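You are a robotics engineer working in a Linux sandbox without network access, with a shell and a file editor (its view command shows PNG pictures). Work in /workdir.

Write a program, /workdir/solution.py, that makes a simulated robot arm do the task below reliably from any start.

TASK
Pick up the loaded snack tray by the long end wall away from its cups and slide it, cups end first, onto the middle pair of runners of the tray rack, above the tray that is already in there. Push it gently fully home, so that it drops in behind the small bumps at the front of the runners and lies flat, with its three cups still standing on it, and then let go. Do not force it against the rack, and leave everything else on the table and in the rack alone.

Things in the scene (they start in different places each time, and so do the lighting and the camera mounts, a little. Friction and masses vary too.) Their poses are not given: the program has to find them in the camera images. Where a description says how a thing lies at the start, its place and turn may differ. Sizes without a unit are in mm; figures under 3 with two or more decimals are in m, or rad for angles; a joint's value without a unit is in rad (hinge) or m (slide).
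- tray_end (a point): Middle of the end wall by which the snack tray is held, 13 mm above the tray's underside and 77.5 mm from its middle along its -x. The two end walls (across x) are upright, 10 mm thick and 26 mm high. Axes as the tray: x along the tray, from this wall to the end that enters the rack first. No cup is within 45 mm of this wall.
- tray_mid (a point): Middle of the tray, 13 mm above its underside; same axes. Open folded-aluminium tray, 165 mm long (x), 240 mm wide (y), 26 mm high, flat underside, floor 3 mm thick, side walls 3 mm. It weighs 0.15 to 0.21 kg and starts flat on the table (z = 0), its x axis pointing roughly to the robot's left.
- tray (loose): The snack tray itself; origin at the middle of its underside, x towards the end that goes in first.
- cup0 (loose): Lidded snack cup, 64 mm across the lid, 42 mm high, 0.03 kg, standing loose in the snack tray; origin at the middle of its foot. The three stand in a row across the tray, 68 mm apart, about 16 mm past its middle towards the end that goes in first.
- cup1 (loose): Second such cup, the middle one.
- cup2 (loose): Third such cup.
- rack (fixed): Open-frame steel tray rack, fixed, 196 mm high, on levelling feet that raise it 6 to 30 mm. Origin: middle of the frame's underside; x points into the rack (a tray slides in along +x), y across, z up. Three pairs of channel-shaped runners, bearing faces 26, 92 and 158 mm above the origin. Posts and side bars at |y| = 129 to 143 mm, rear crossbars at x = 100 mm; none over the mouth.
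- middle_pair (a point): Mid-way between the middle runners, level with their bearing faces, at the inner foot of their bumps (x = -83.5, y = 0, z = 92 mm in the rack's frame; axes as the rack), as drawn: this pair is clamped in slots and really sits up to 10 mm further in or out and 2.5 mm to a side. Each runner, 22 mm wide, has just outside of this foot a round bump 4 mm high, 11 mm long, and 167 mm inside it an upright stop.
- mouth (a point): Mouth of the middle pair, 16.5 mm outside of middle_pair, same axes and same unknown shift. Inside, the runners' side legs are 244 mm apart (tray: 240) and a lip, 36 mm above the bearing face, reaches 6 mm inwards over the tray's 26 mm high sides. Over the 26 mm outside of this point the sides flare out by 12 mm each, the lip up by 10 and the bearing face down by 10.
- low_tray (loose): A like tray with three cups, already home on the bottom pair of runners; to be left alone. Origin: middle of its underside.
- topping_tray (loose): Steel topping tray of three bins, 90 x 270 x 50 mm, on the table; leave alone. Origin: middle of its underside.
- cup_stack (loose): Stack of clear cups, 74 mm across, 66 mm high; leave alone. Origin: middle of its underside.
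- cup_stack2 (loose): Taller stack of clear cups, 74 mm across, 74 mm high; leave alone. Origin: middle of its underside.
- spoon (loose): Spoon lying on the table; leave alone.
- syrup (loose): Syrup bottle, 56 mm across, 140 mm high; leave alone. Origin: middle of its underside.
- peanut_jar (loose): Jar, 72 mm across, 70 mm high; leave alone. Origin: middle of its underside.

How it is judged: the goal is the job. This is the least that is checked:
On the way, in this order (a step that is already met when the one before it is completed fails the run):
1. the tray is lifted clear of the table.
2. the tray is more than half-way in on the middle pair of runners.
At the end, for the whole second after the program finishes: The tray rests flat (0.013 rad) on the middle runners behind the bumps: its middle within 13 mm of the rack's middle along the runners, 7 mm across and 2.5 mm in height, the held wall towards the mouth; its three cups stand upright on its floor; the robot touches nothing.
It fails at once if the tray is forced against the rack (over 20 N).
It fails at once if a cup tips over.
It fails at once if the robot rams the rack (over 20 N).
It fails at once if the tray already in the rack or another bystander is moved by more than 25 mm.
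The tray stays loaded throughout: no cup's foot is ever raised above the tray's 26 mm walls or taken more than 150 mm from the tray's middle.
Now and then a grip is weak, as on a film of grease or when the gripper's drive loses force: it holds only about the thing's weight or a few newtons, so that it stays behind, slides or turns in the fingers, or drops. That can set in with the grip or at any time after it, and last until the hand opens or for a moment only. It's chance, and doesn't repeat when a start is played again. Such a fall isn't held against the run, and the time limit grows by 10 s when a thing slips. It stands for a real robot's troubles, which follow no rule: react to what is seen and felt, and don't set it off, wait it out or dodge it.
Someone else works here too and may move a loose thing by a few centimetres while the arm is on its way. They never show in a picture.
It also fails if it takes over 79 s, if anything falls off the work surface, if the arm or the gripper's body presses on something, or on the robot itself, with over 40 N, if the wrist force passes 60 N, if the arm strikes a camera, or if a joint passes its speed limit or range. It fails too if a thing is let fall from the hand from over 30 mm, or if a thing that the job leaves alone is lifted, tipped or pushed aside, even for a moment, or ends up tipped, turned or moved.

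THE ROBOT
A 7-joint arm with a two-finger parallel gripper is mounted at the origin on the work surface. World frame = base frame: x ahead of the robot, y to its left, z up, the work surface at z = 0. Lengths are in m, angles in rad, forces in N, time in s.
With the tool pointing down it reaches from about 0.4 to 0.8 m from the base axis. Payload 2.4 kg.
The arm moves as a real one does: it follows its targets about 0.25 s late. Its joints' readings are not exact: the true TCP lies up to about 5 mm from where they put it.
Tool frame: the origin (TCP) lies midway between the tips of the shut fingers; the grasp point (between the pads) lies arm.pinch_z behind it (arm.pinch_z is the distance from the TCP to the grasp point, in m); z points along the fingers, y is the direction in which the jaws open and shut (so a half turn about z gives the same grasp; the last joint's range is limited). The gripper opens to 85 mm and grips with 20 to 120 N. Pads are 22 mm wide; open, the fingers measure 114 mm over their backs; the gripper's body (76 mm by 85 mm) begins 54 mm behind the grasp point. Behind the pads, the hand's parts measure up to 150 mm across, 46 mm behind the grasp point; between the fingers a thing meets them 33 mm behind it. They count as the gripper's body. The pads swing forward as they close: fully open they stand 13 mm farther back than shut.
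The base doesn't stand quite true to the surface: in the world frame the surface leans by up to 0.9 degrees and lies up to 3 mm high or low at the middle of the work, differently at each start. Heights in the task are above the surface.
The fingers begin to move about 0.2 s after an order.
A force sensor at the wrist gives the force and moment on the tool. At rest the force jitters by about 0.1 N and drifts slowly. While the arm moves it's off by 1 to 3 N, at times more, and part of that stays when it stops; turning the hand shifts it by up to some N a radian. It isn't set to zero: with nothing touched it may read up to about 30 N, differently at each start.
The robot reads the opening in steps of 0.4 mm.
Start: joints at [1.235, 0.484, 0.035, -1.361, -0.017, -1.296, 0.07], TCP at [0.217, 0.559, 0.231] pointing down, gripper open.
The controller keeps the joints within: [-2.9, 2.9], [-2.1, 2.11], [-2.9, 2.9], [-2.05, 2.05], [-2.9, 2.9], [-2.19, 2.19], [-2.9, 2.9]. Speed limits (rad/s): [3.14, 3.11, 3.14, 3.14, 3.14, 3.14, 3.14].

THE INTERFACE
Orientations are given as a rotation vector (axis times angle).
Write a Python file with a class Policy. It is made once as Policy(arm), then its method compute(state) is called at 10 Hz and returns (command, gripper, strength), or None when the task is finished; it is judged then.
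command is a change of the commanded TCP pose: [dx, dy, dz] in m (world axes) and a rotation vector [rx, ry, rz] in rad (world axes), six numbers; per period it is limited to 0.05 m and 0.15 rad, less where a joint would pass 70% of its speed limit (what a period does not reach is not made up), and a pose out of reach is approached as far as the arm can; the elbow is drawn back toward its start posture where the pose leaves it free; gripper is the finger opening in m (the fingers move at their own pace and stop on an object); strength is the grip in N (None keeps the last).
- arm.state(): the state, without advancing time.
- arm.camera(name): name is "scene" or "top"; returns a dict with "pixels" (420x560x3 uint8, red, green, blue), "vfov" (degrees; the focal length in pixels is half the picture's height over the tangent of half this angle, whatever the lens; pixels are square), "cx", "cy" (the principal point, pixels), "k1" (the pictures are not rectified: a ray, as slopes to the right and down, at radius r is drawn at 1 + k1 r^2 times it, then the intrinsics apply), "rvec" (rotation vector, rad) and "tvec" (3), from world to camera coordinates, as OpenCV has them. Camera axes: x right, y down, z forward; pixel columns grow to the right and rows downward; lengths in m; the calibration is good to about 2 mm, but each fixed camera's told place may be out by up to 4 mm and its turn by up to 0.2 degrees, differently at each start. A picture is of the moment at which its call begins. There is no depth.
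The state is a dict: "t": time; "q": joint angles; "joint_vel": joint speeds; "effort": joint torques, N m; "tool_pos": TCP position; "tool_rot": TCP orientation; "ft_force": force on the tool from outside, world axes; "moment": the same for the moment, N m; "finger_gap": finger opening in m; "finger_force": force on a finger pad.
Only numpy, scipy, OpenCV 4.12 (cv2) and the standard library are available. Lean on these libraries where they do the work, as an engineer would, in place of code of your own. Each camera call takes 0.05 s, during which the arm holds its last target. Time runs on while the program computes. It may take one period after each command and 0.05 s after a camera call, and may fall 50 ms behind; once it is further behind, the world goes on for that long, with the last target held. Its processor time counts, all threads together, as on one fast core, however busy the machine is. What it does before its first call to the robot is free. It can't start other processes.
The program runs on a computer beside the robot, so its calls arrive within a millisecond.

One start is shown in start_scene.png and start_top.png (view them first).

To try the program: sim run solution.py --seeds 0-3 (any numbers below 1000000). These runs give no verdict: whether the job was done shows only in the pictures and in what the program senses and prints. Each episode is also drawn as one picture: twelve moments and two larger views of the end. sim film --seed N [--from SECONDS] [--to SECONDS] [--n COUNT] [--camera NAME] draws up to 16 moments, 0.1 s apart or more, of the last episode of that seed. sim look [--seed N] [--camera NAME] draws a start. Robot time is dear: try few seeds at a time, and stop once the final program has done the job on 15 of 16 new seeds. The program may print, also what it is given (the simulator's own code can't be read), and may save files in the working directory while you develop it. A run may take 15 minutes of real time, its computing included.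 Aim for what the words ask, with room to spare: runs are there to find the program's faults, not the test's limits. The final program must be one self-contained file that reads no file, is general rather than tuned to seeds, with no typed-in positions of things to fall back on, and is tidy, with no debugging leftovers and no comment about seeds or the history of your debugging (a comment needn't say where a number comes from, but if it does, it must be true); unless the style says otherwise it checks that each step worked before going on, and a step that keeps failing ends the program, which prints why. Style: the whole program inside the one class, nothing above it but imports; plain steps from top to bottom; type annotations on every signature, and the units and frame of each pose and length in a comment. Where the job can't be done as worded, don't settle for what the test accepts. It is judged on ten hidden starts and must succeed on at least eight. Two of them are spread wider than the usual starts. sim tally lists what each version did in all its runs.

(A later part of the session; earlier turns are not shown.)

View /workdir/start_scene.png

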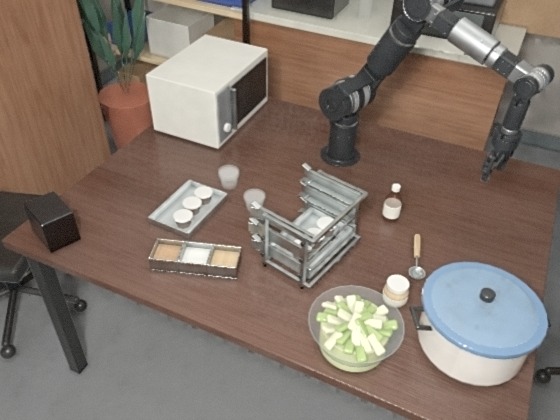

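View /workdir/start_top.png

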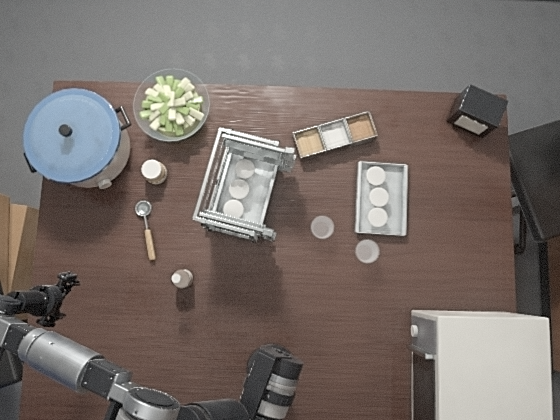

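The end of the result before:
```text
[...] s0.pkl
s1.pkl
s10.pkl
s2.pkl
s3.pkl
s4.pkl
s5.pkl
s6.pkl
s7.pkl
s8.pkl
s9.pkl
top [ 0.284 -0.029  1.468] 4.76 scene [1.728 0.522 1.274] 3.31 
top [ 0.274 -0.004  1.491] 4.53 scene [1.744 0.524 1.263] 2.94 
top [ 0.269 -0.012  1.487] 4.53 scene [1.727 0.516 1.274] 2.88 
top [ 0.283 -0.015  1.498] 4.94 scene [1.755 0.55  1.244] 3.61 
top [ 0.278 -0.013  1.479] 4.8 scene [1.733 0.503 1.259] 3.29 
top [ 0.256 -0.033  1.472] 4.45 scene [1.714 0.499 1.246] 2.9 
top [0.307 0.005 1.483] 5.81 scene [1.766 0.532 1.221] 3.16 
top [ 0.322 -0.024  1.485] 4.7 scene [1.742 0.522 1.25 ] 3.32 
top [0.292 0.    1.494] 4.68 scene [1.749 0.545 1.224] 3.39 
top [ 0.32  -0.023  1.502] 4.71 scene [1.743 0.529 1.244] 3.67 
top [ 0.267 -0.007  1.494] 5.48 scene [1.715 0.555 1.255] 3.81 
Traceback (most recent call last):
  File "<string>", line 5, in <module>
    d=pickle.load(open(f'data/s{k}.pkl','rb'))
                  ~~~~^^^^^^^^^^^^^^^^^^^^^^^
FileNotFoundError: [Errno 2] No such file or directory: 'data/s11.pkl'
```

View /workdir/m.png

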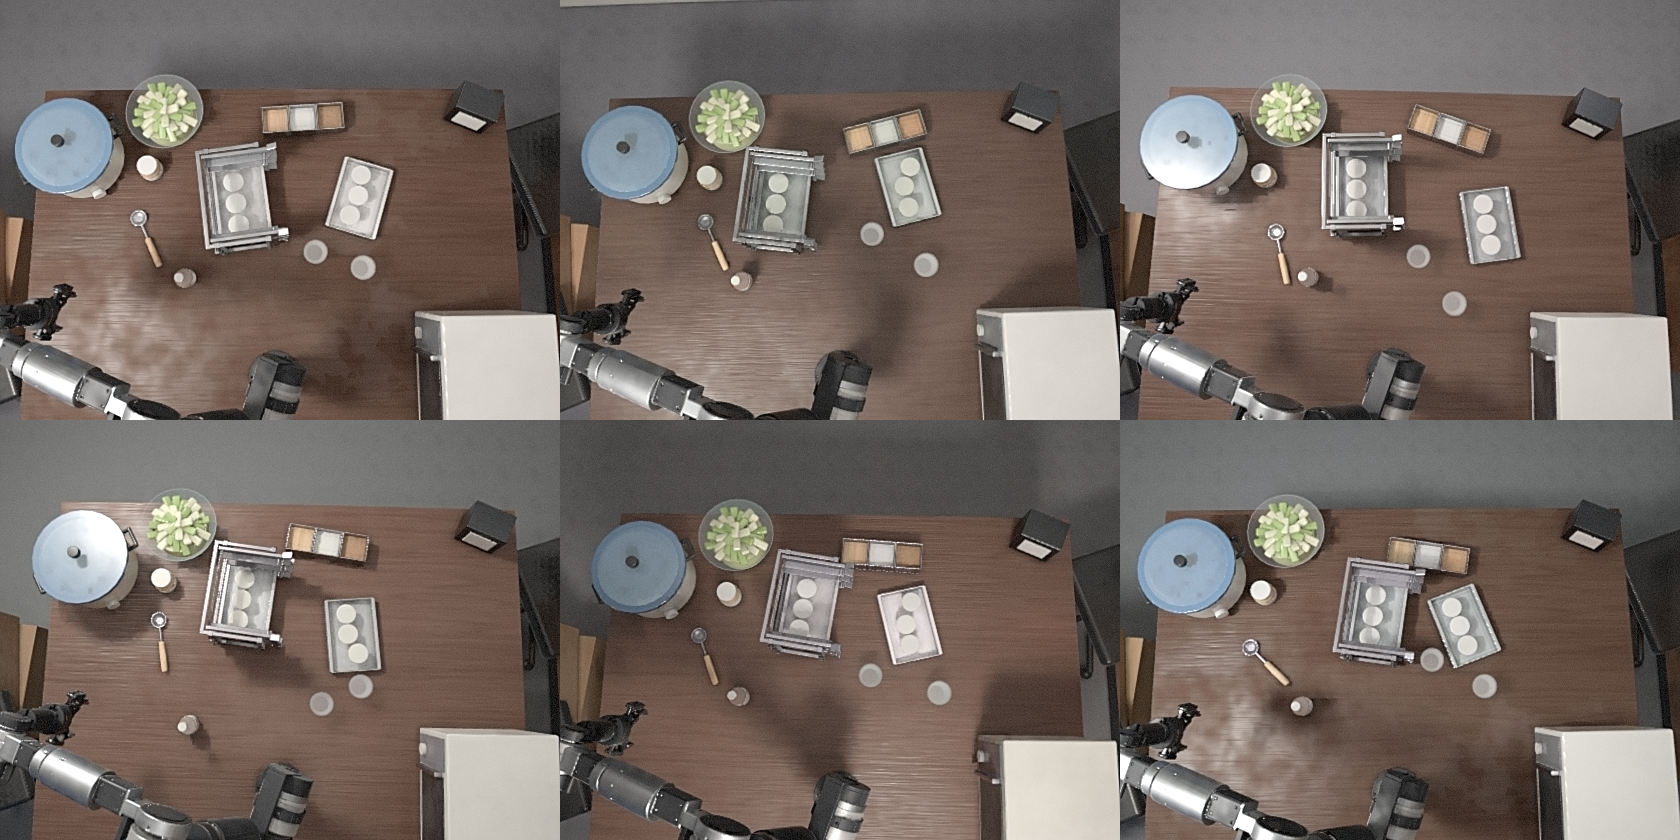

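```bash
cd /workdir; python3 -c "
import cv2,numpy as np,pickle
ims=[];z=[]
for k in range(11):
    d=pickle.load(open(f'data/s{k}.pkl','rb'))
    ims.append(d['cams'][0]['scene']['pixels'][120:340,120:440,::-1])
ims.append(ims[0])
cv2.imwrite('m.png',cv2.resize(np.vstack([np.hstack(ims[i:i+3]) for i in range(0,12,3)]),None,fx=2,fy=2,interpolation=cv2.INTER_CUBIC))
"
```

View /workdir/m.png

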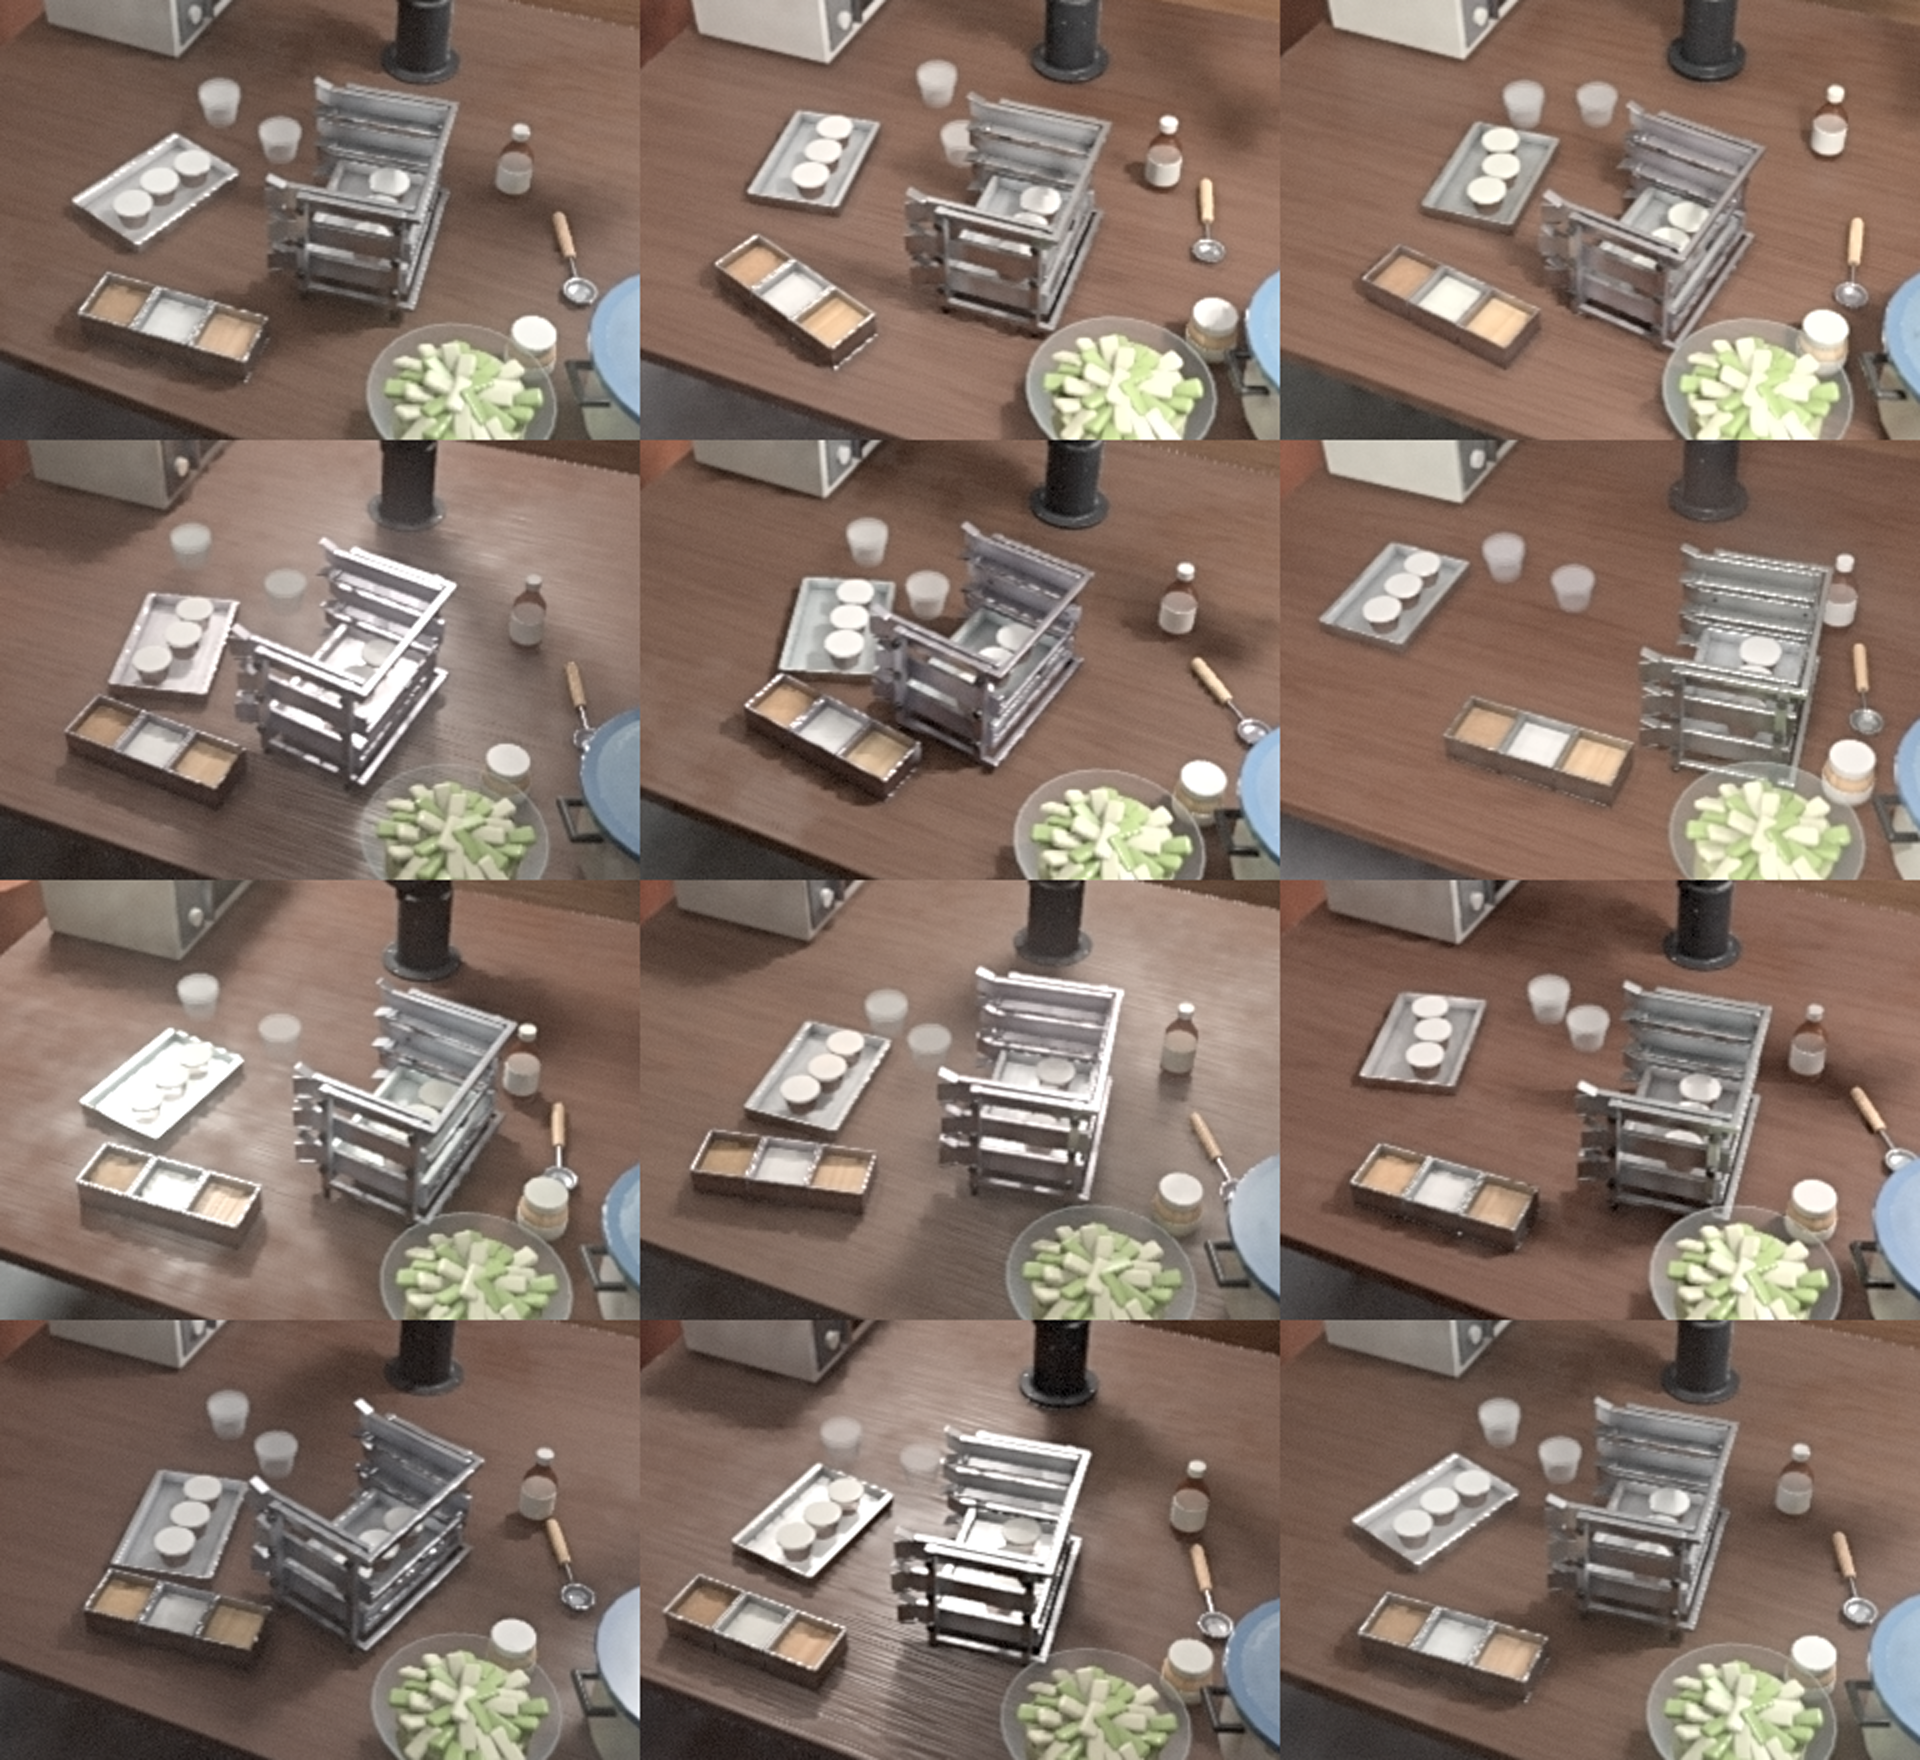

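```bash
cd /workdir; cat > lib.py <<'E'
import cv2,numpy as np,pickle
def load(k):
    d=pickle.load(open(f'data/s{k}.pkl','rb'))
    out={}
    for n in('top','scene'):
        c=dict(d['cams'][0][n]); c['pixels']=np.mean([x[n]['pixels'] for x in d['cams']],0).astype(np.float32); out[n]=c
    return out
E
python3 -c "
from lib import *
ims=[]
for k in (0,3,6,7,10,4):
  c=load(k)
  for n,sl in(('scene',np.s_[130:330,130:400]),('top',np.s_[90:290,160:430])):
    p=c[n]['pixels'][sl]
    r=(p[...,0]-p[...,1])/(p[...,0]+p[...,1]+10)
    ims.append(np.clip(220-r*1100,0,255).astype(np.uint8))
cv2.imwrite('m.png',cv2.resize(np.vstack([np.hstack(ims[i:i+4]) for i in range(0,12,4)]),None,fx=1.8,fy=1.8,interpolation=cv2.INTER_CUBIC))
z=[]
for k in (1,2):
  c=load(k)
  z.append(np.hstack([c['scene']['pixels'][155:320,235:370],c['top']['pixels'][110:275,165:300]]))
cv2.imwrite('z.png',cv2.resize(np.vstack(z)[...,::-1],None,fx=6,fy=6,interpolation=cv2.INTER_CUBIC).clip(0,255).astype(np.uint8))
"
```

View /workdir/m.png

View /workdir/z.png

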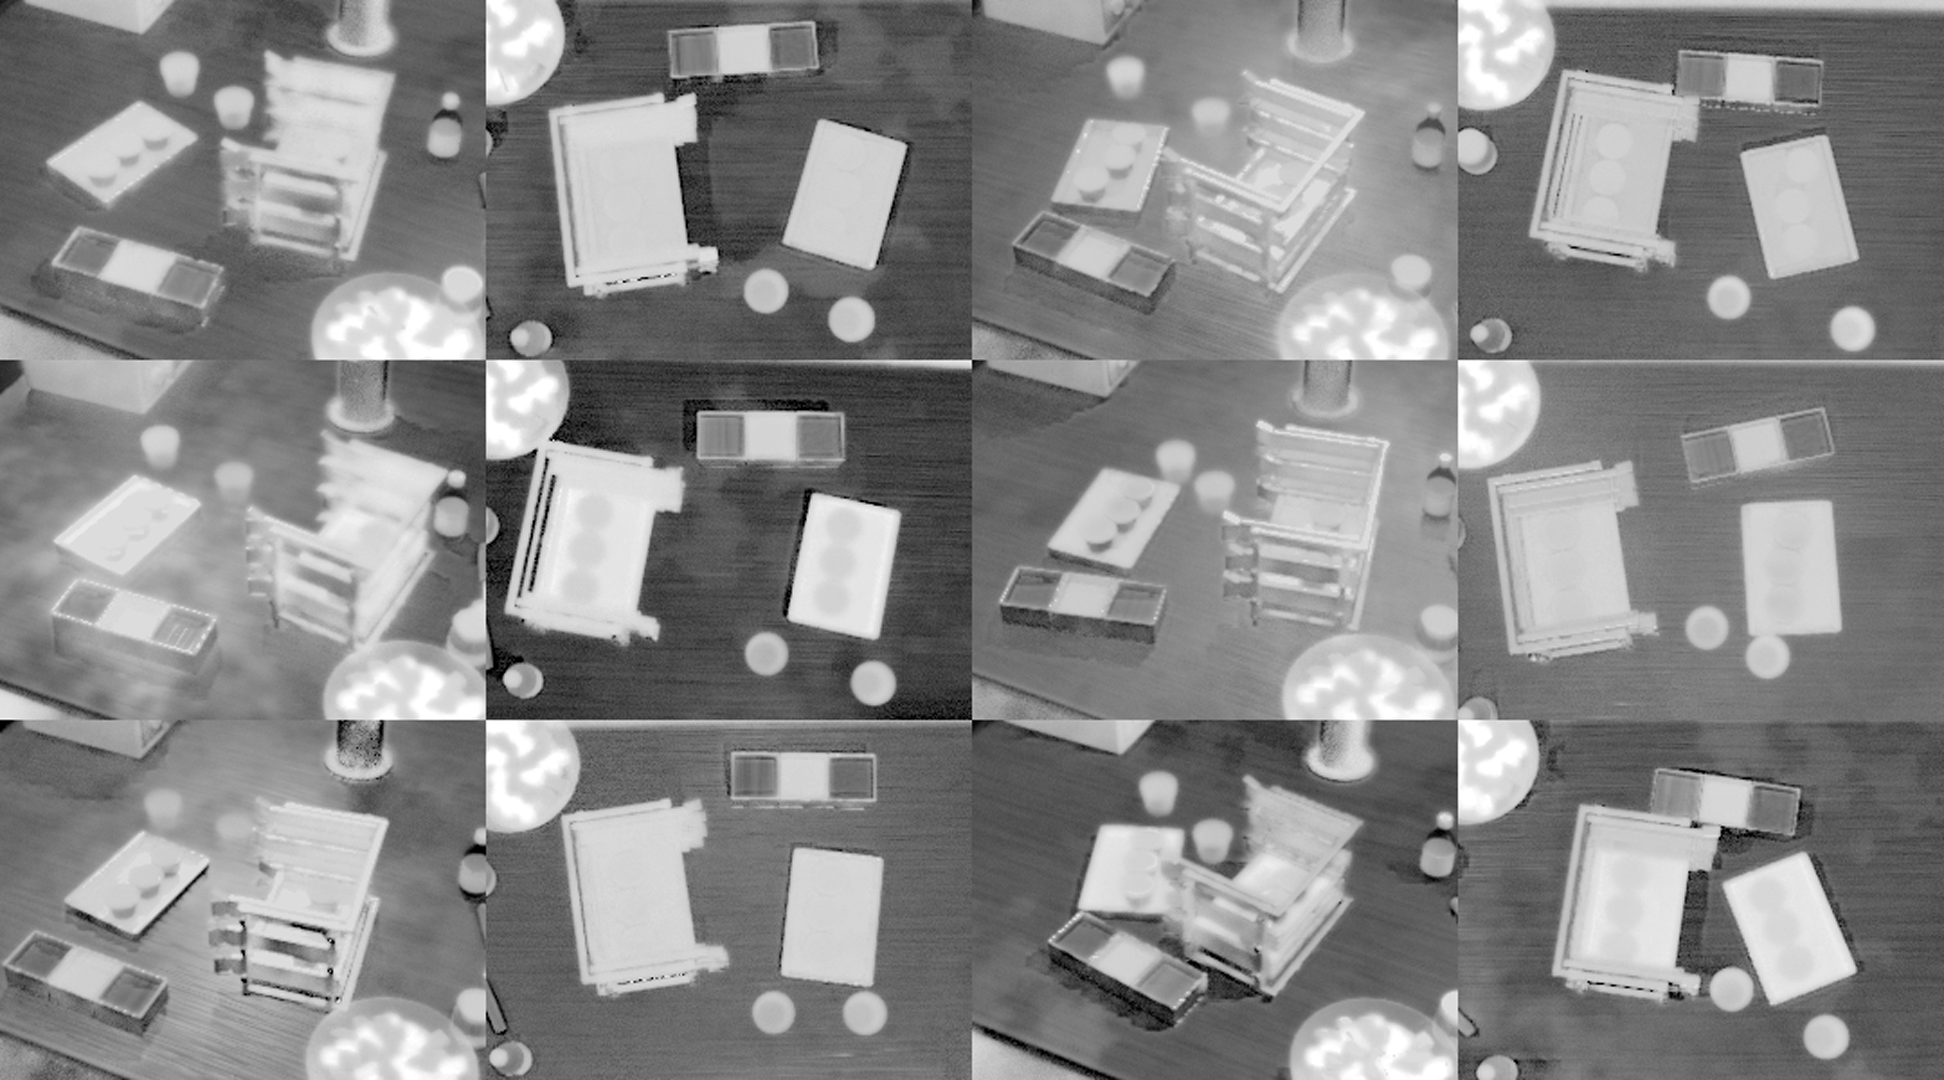

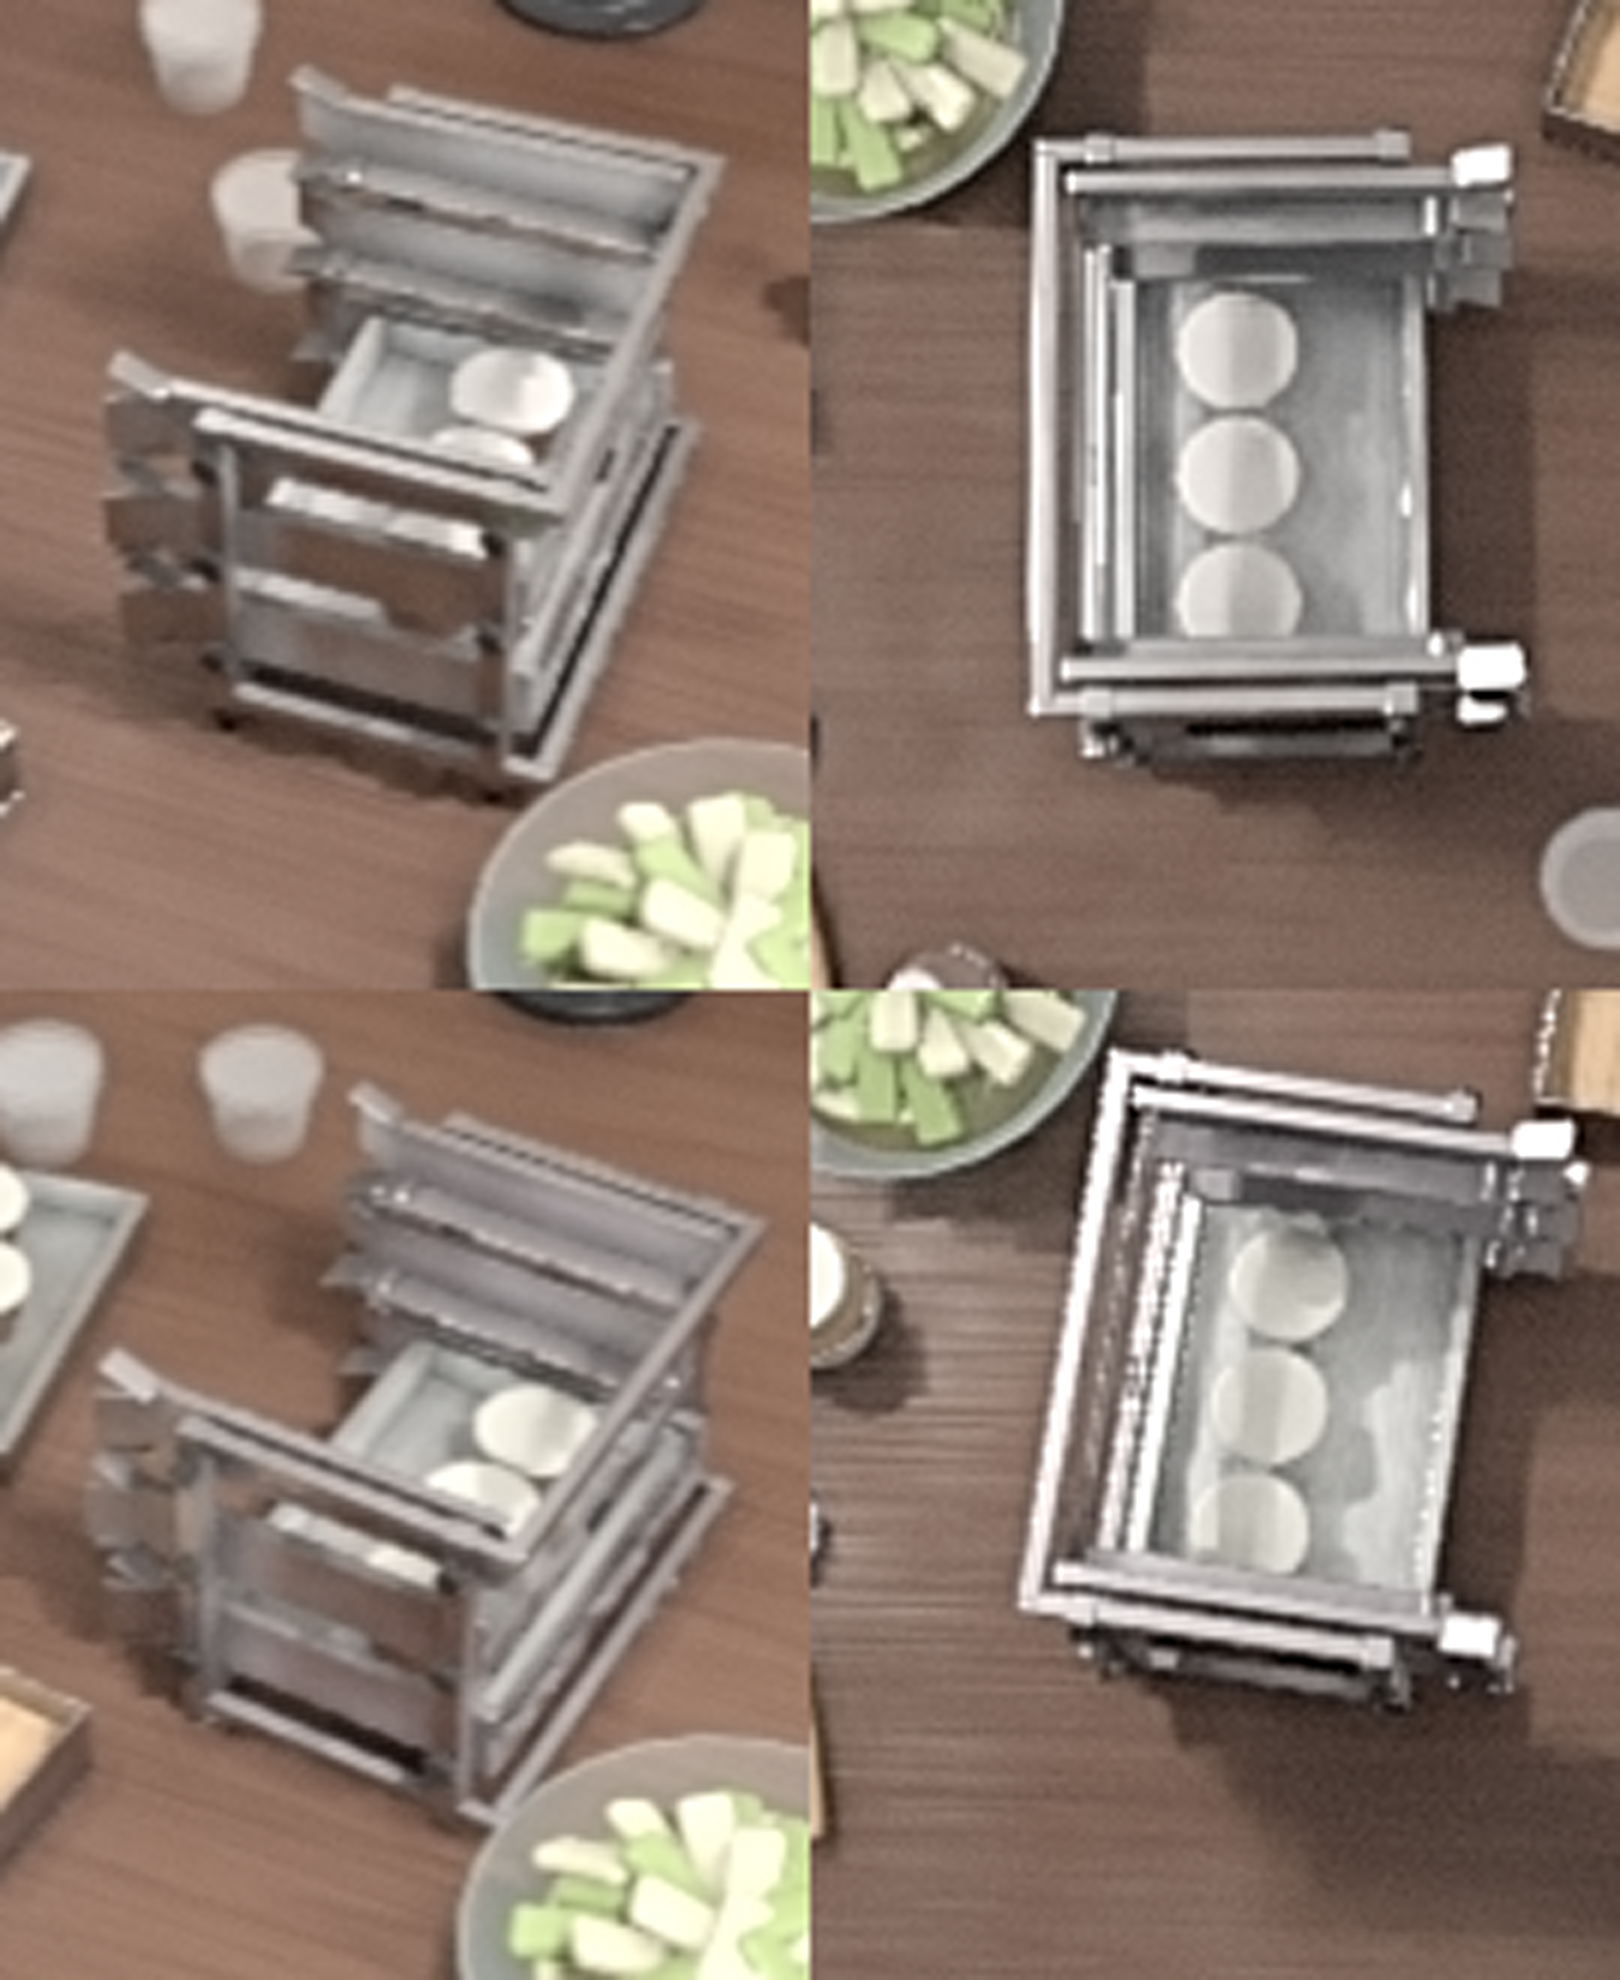

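```bash
cd /workdir; cat >> lib.py <<'E'
from scipy.spatial.transform import Rotation as Rot
from scipy.optimize import least_squares
from scipy.ndimage import map_coordinates
def project(c,P):
    f=210/np.tan(np.radians(c['vfov'])/2)
    X=P@cv2.Rodrigues(np.asarray(c['rvec'],float))[0].T+c['tvec']
    s=X[...,:2]/X[...,2:]
    return s*(1+c['k1']*(s**2).sum(-1,keepdims=True))*f+[c['cx'],c['cy']]
def place(p,P): return P@Rot.from_euler('xyz',p[3:]).as_matrix().T+p[:3]
def feat(c):
    p=c['pixels']; 
    k=np.median((p[...,1]/(p[...,0]+1))[130:330,130:430])
    c['metal']=(p[...,1]-k*p[...,0])/(1-k)
    r=p[...,1]/(p[...,0]+1)
    c['grey']=np.clip((r-k)/(1-k),0,1)
def plan(c,key,z,step=.004):
    xs=np.arange(.25,1.0,step);ys=np.arange(-.7,.5,step)
    G=np.stack(np.broadcast_arrays(xs[:,None],ys[None],z),-1)
    uv=project(c,G).astype(np.float32)
    return cv2.remap(c[key].astype(np.float32),uv[...,0],uv[...,1],cv2.INTER_LINEAR),xs,ys
def coarse(c,z,pos,neg,step=.004):
    im,xs,ys=plan(c,'grey',z,step); n=48
    g=np.arange(-n,n+1)*step; X,Y=np.meshgrid(g,g,indexing='ij'); best=(-9,)
    for yaw in np.pi/2+np.radians(np.arange(-45,46,3)):
        u=X*np.cos(yaw)+Y*np.sin(yaw); v=np.abs(-X*np.sin(yaw)+Y*np.cos(yaw))
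        m=lambda L:np.any([(u>a)&(u<b)&(v>=c_)&(v<d) for a,b,c_,d in L],0)
        P=m(pos);N=m(neg)&~P
        T=(P/P.sum()-N/N.sum()).astype(np.float32)
        _,s,_,(j,i)=cv2.minMaxLoc(cv2.matchTemplate(im,T,cv2.TM_CCORR))
        if s>best[0]: best=(s,np.array([xs[i+n],ys[j+n],z,0,0,yaw]))
    return best
def edges(L,sp=.005):
    P=[];T=[];I=[]
    for k,(a,b) in enumerate(L):
        a=np.array(a)/1e3;b=np.array(b)/1e3;l=np.linalg.norm(b-a);n=int(l/sp)
        P.append(a+np.linspace(0,1,n)[:,None]*(b-a));T.append(np.tile((b-a)/l,(n,1)));I+=[k]*n
    return np.vstack(P),np.vstack(T),np.array(I)
def measure(c,p,P,T,reach):
    uv=project(c,place(p,P)); t=project(c,place(p,P+T*.001))-uv; t/=np.linalg.norm(t,axis=1,keepdims=True)
    n=np.stack([t[:,1],-t[:,0]],1)  # left of direction seen from above: inward
    s=np.arange(-reach-.5,reach+.51,.25)
    pr=0
    for a in(-1,0,1):
        q=(uv[:,None]+a*t[:,None]+s[None,:,None]*n[:,None]).astype(np.float32)
        pr=pr+cv2.remap(c['metal'].astype(np.float32),q[...,0],q[...,1],cv2.INTER_CUBIC)/3
    g=pr[:,4:]-pr[:,:-4]; s=s[2:-2]
    i=g.argmax(1); gm=g.max(1); ok=(i>0)&(i<len(s)-1)&(gm>10)
    w=np.clip(g-.7*gm[:,None],0,None)*(np.abs(s[None]-s[i][:,None])<1.1)
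    d=(w*s).sum(1)/(w.sum(1)+1e-9)
    return uv+d[:,None]*n,n,ok,d
def fit(cams,p,P,T,free,reaches=(5,4,3,2,1.5,1.5)):
    p=p.copy()
    for r in reaches:
        M=[measure(c,p,P,T,r) for c in cams]
        def res(v):
            q=p.copy();q[free]=v
            return np.concatenate([((project(c,place(q,P))-m[0])*m[1]).sum(1)[m[2]] for c,m in zip(cams,M)])
        o=least_squares(res,p[free],loss='cauchy',f_scale=r/4,x_scale=.01,max_nfev=6);p[free]=o.x
    return p,[np.mean(m[2]&(abs(m[3])<.7)).round(2) for m in M]
E
cat > t1.py <<'E'
from lib import *
import time
tray=[((-78,-120,0),(78,-120,0)),((82.5,-115,0),(82.5,115,0)),((78,120,0),(-78,120,0)),((-82.5,115,0),(-82.5,-115,0))]
rack=[((-60,-141,0),(100,-141,0)),((105,-136,0),(105,136,0)),((100,141,0),(-60,141,0))]
ims=[];poses=[]
for k in range(11):
    C=load(k);[feat(c) for c in C.values()];cams=list(C.values())
    t=time.time()
    s,p=coarse(C['top'],.026,[(-.0825,.0825,0,.12)],[(-.105,.105,0,.142)])
    s2,r=coarse(C['top'],.214,[(-.08,.105,.09,.141),(-.05,.105,0,.141)],[(-.08,.125,0,.16),(-.12,-.09,0,.07)])
    t1=time.time()
    P,T,I=edges(tray); p1,q=fit(cams,p,P,T,[0,1,2,5]); p2,q2=fit(cams,p1,P,T,[0,1,2,3,4,5],(1.5,1.5))
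    print(k,'tray',round(s,2),p[[0,1,5]].round(3),p1.round(4),q,np.degrees(p2[3:5]).round(2),[measure(c,p1,P,T,1.5)[3][I==i].mean().round(2).item() for c in cams for i in range(4)])
    P2,T2,I=edges(rack); r1,_=fit(cams[:1],r,P2,T2,[0,1,5]);r1,q=fit(cams,r1,P2,T2,[0,1,2,5])
    print('   rack',round(s2,2),r[[0,1,5]].round(3),r1.round(4),q,[measure(c,r1,P2,T2,1.5)[3][I==i].mean().round(2).item() for c in cams for i in range(3)],round(t1-t,2),round(time.time()-t1,2))
    poses.append(r1)
    row=[]
    for c in cams:
        im=cv2.resize(c['pixels'][...,::-1].clip(0,255).astype(np.uint8),None,fx=2,fy=2)
        for u in np.vstack([project(c,place(p1,P)),project(c,place(r1,P2))]): cv2.circle(im,tuple((u*2+.5).round().astype(int).tolist()),1,(0,0,255),-1)
        row.append(im[220:580,300:850])
    ims.append(np.hstack(row))
ims.append(ims[0])
cv2.imwrite('m.png',np.vstack([np.hstack(ims[i:i+2]) for i in range(0,12,2)]))
np.save('poses.npy',poses)
E
python3 t1.py
```

View /workdir/m.png

```text
0 tray 0.77 [ 0.57  -0.276  1.257] [ 0.5673 -0.2766  0.0309  0.      0.      1.2725] [np.float64(1.0), np.float64(0.56)] [0.07 0.33] [-0.18, -0.15, -0.13, -0.27, 1.43, -0.06, -1.4, 0.06]
   rack 0.57 [ 0.534 -0.276  1.257] [ 0.5575 -0.288   0.2007  0.      0.      1.2672] [np.float64(0.58), np.float64(0.25)] [-0.32, 0.12, -0.02, -0.35, -0.03, 0.16] 0.07 0.09
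1 tray 0.81 [ 0.49  -0.312  1.728] [ 0.4889 -0.3143  0.0214  0.      0.      1.7252] [np.float64(0.94), np.float64(0.4)] [0.02 0.93] [-0.27, -0.41, -0.47, -0.4, -0.09, -1.48, 0.04, 1.48]
   rack 0.6 [ 0.49  -0.296  1.728] [ 0.5009 -0.3012  0.2082  0.      0.      1.7182] [np.float64(0.59), np.float64(0.05)] [-0.33, 0.05, 0.06, 0.13, 0.14, 0.05] 0.06 0.08
2 tray 0.83 [ 0.498 -0.228  1.676] [ 0.4981 -0.2272  0.0199  0.      0.      1.6573] [np.float64(0.84), np.float64(0.99)] [-0.68  0.93] [-0.46, -0.04, -0.34, -0.71, 0.19, -0.33, 0.29, -0.05]
   rack 0.64 [ 0.442 -0.232  1.728] [ 0.4355 -0.2351  0.2131  0.      0.      1.6573] [np.float64(0.59), np.float64(0.07)] [0.0, 0.06, 0.14, 0.04, 0.04, -0.57] 0.06 0.08
3 tray 0.72 [ 0.554 -0.228  1.78 ] [ 0.5529 -0.2271  0.0297  0.      0.      1.8025] [np.float64(1.0), np.float64(0.77)] [0.98 0.85] [-0.11, -0.09, -0.22, -0.16, -0.9, -0.28, -0.13, -0.04]
   rack 0.53 [ 0.518 -0.228  1.78 ] [ 0.5394 -0.2275  0.2278  0.      0.      1.8004] [np.float64(0.4), np.float64(0.03)] [0.01, 0.03, -0.3, -0.2, -0.12, -0.14] 0.06 0.08
4 tray 0.88 [ 0.53  -0.224  1.937] [ 0.5322 -0.2251  0.0232  0.      0.      1.9328] [np.float64(0.91), np.float64(0.44)] [0.46 0.12] [-0.17, -0.46, -0.26, -0.1, -0.31, 0.64, -0.14, -1.3]
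   rack 0.62 [ 0.478 -0.236  1.937] [ 0.4723 -0.2389  0.2294  0.      0.      1.9227] [np.float64(0.58), np.float64(0.04)] [0.06, 0.13, 0.14, 0.18, 0.03, 0.06] 0.06 0.08
5 tray 0.83 [ 0.498 -0.416  1.571] [ 0.4975 -0.4145  0.026   0.      0.      1.5614] [np.float64(1.0), np.float64(0.41)] [-0.12 -0.54] [-0.31, 0.17, -0.09, -0.07, 0.11, -0.96, -0.14, 0.95]
   rack 0.6 [ 0.462 -0.392  1.623] [ 0.4725 -0.4013  0.2009  0.      0.      1.5607] [np.float64(0.38), np.float64(0.18)] [-0.47, -0.06, 0.33, -0.16, -0.13, 0.17] 0.06 0.08
6 tray 0.83 [ 0.554 -0.284  1.414] [ 0.5527 -0.2848  0.0268  0.      0.      1.3878] [np.float64(0.96), np.float64(0.48)] [0.03 3.86] [-0.07, -0.47, -0.52, -0.13, -1.42, -1.49, 0.34, -0.13]
   rack 0.64 [0.538 0.12  1.414] [0.539  0.1301 0.2028 0.     0.     1.4241] [np.float64(0.84), np.float64(0.29)] [-0.02, -0.19, 0.09, 0.02, -0.05, -1.23] 0.06 0.08
7 tray 0.68 [ 0.554 -0.232  1.623] [ 0.5515 -0.2318  0.024   0.      0.      1.6325] [np.float64(0.94), np.float64(0.79)] [0.97 1.32] [-0.14, -0.15, -0.2, -0.28, -1.03, -0.43, -0.09, -0.18]
   rack 0.61 [ 0.494 -0.232  1.623] [ 0.4935 -0.2418  0.1886  0.      0.      1.6314] [np.float64(0.66), np.float64(0.06)] [0.09, -0.08, 0.28, 0.33, 0.14, -0.26] 0.06 0.08
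8 tray 0.74 [ 0.498 -0.344  1.833] [ 0.499  -0.3409  0.0248  0.      0.      1.8175] [np.float64(0.68), np.float64(0.51)] [ 1.   -1.38] [-0.3, 0.32, -0.23, -1.16, -0.13, -0.99, -0.77, 0.55]
   rack 0.55 [ 0.502 -0.32   1.833] [ 0.516  -0.3225  0.2053  0.      0.      1.8286] [np.float64(0.59), np.float64(0.05)] [-0.57, 0.09, -0.11, 0.03, 0.29, -0.08] 0.06 0.08
9 tray 0.81 [ 0.606 -0.212  1.78 ] [ 0.6052 -0.2124  0.0177  0.      0.      1.7746] [np.float64(0.79), np.float64(0.67)] [ 0.81 -0.19] [-0.31, 0.08, -0.24, -0.74, -0.14, -0.85, -0.69, 0.13]
   rack 0.55 [ 0.542 -0.22   1.78 ] [ 0.5411 -0.228   0.2063  0.      0.      1.7739] [np.float64(0.59), np.float64(0.09)] [-0.06, -0.12, 0.29, 0.28, -0.03, -0.07] 0.06 0.08
10 tray 0.78 [ 0.562 -0.236  1.466] [ 0.562  -0.237   0.0242  0.      0.      1.4438] [np.float64(0.87), np.float64(0.83)] [0.5  1.38] [-0.02, -0.32, -0.76, -0.12, -0.49, -0.03, 0.04, -0.75]
   rack 0.59 [ 0.486 -0.228  1.414] [ 0.4781 -0.2325  0.233   0.      0.      1.445 ] [np.float64(0.61), np.float64(0.04)] [-0.07, 0.08, 0.1, 0.44, 0.02, 0.48] 0.06 0.08
```

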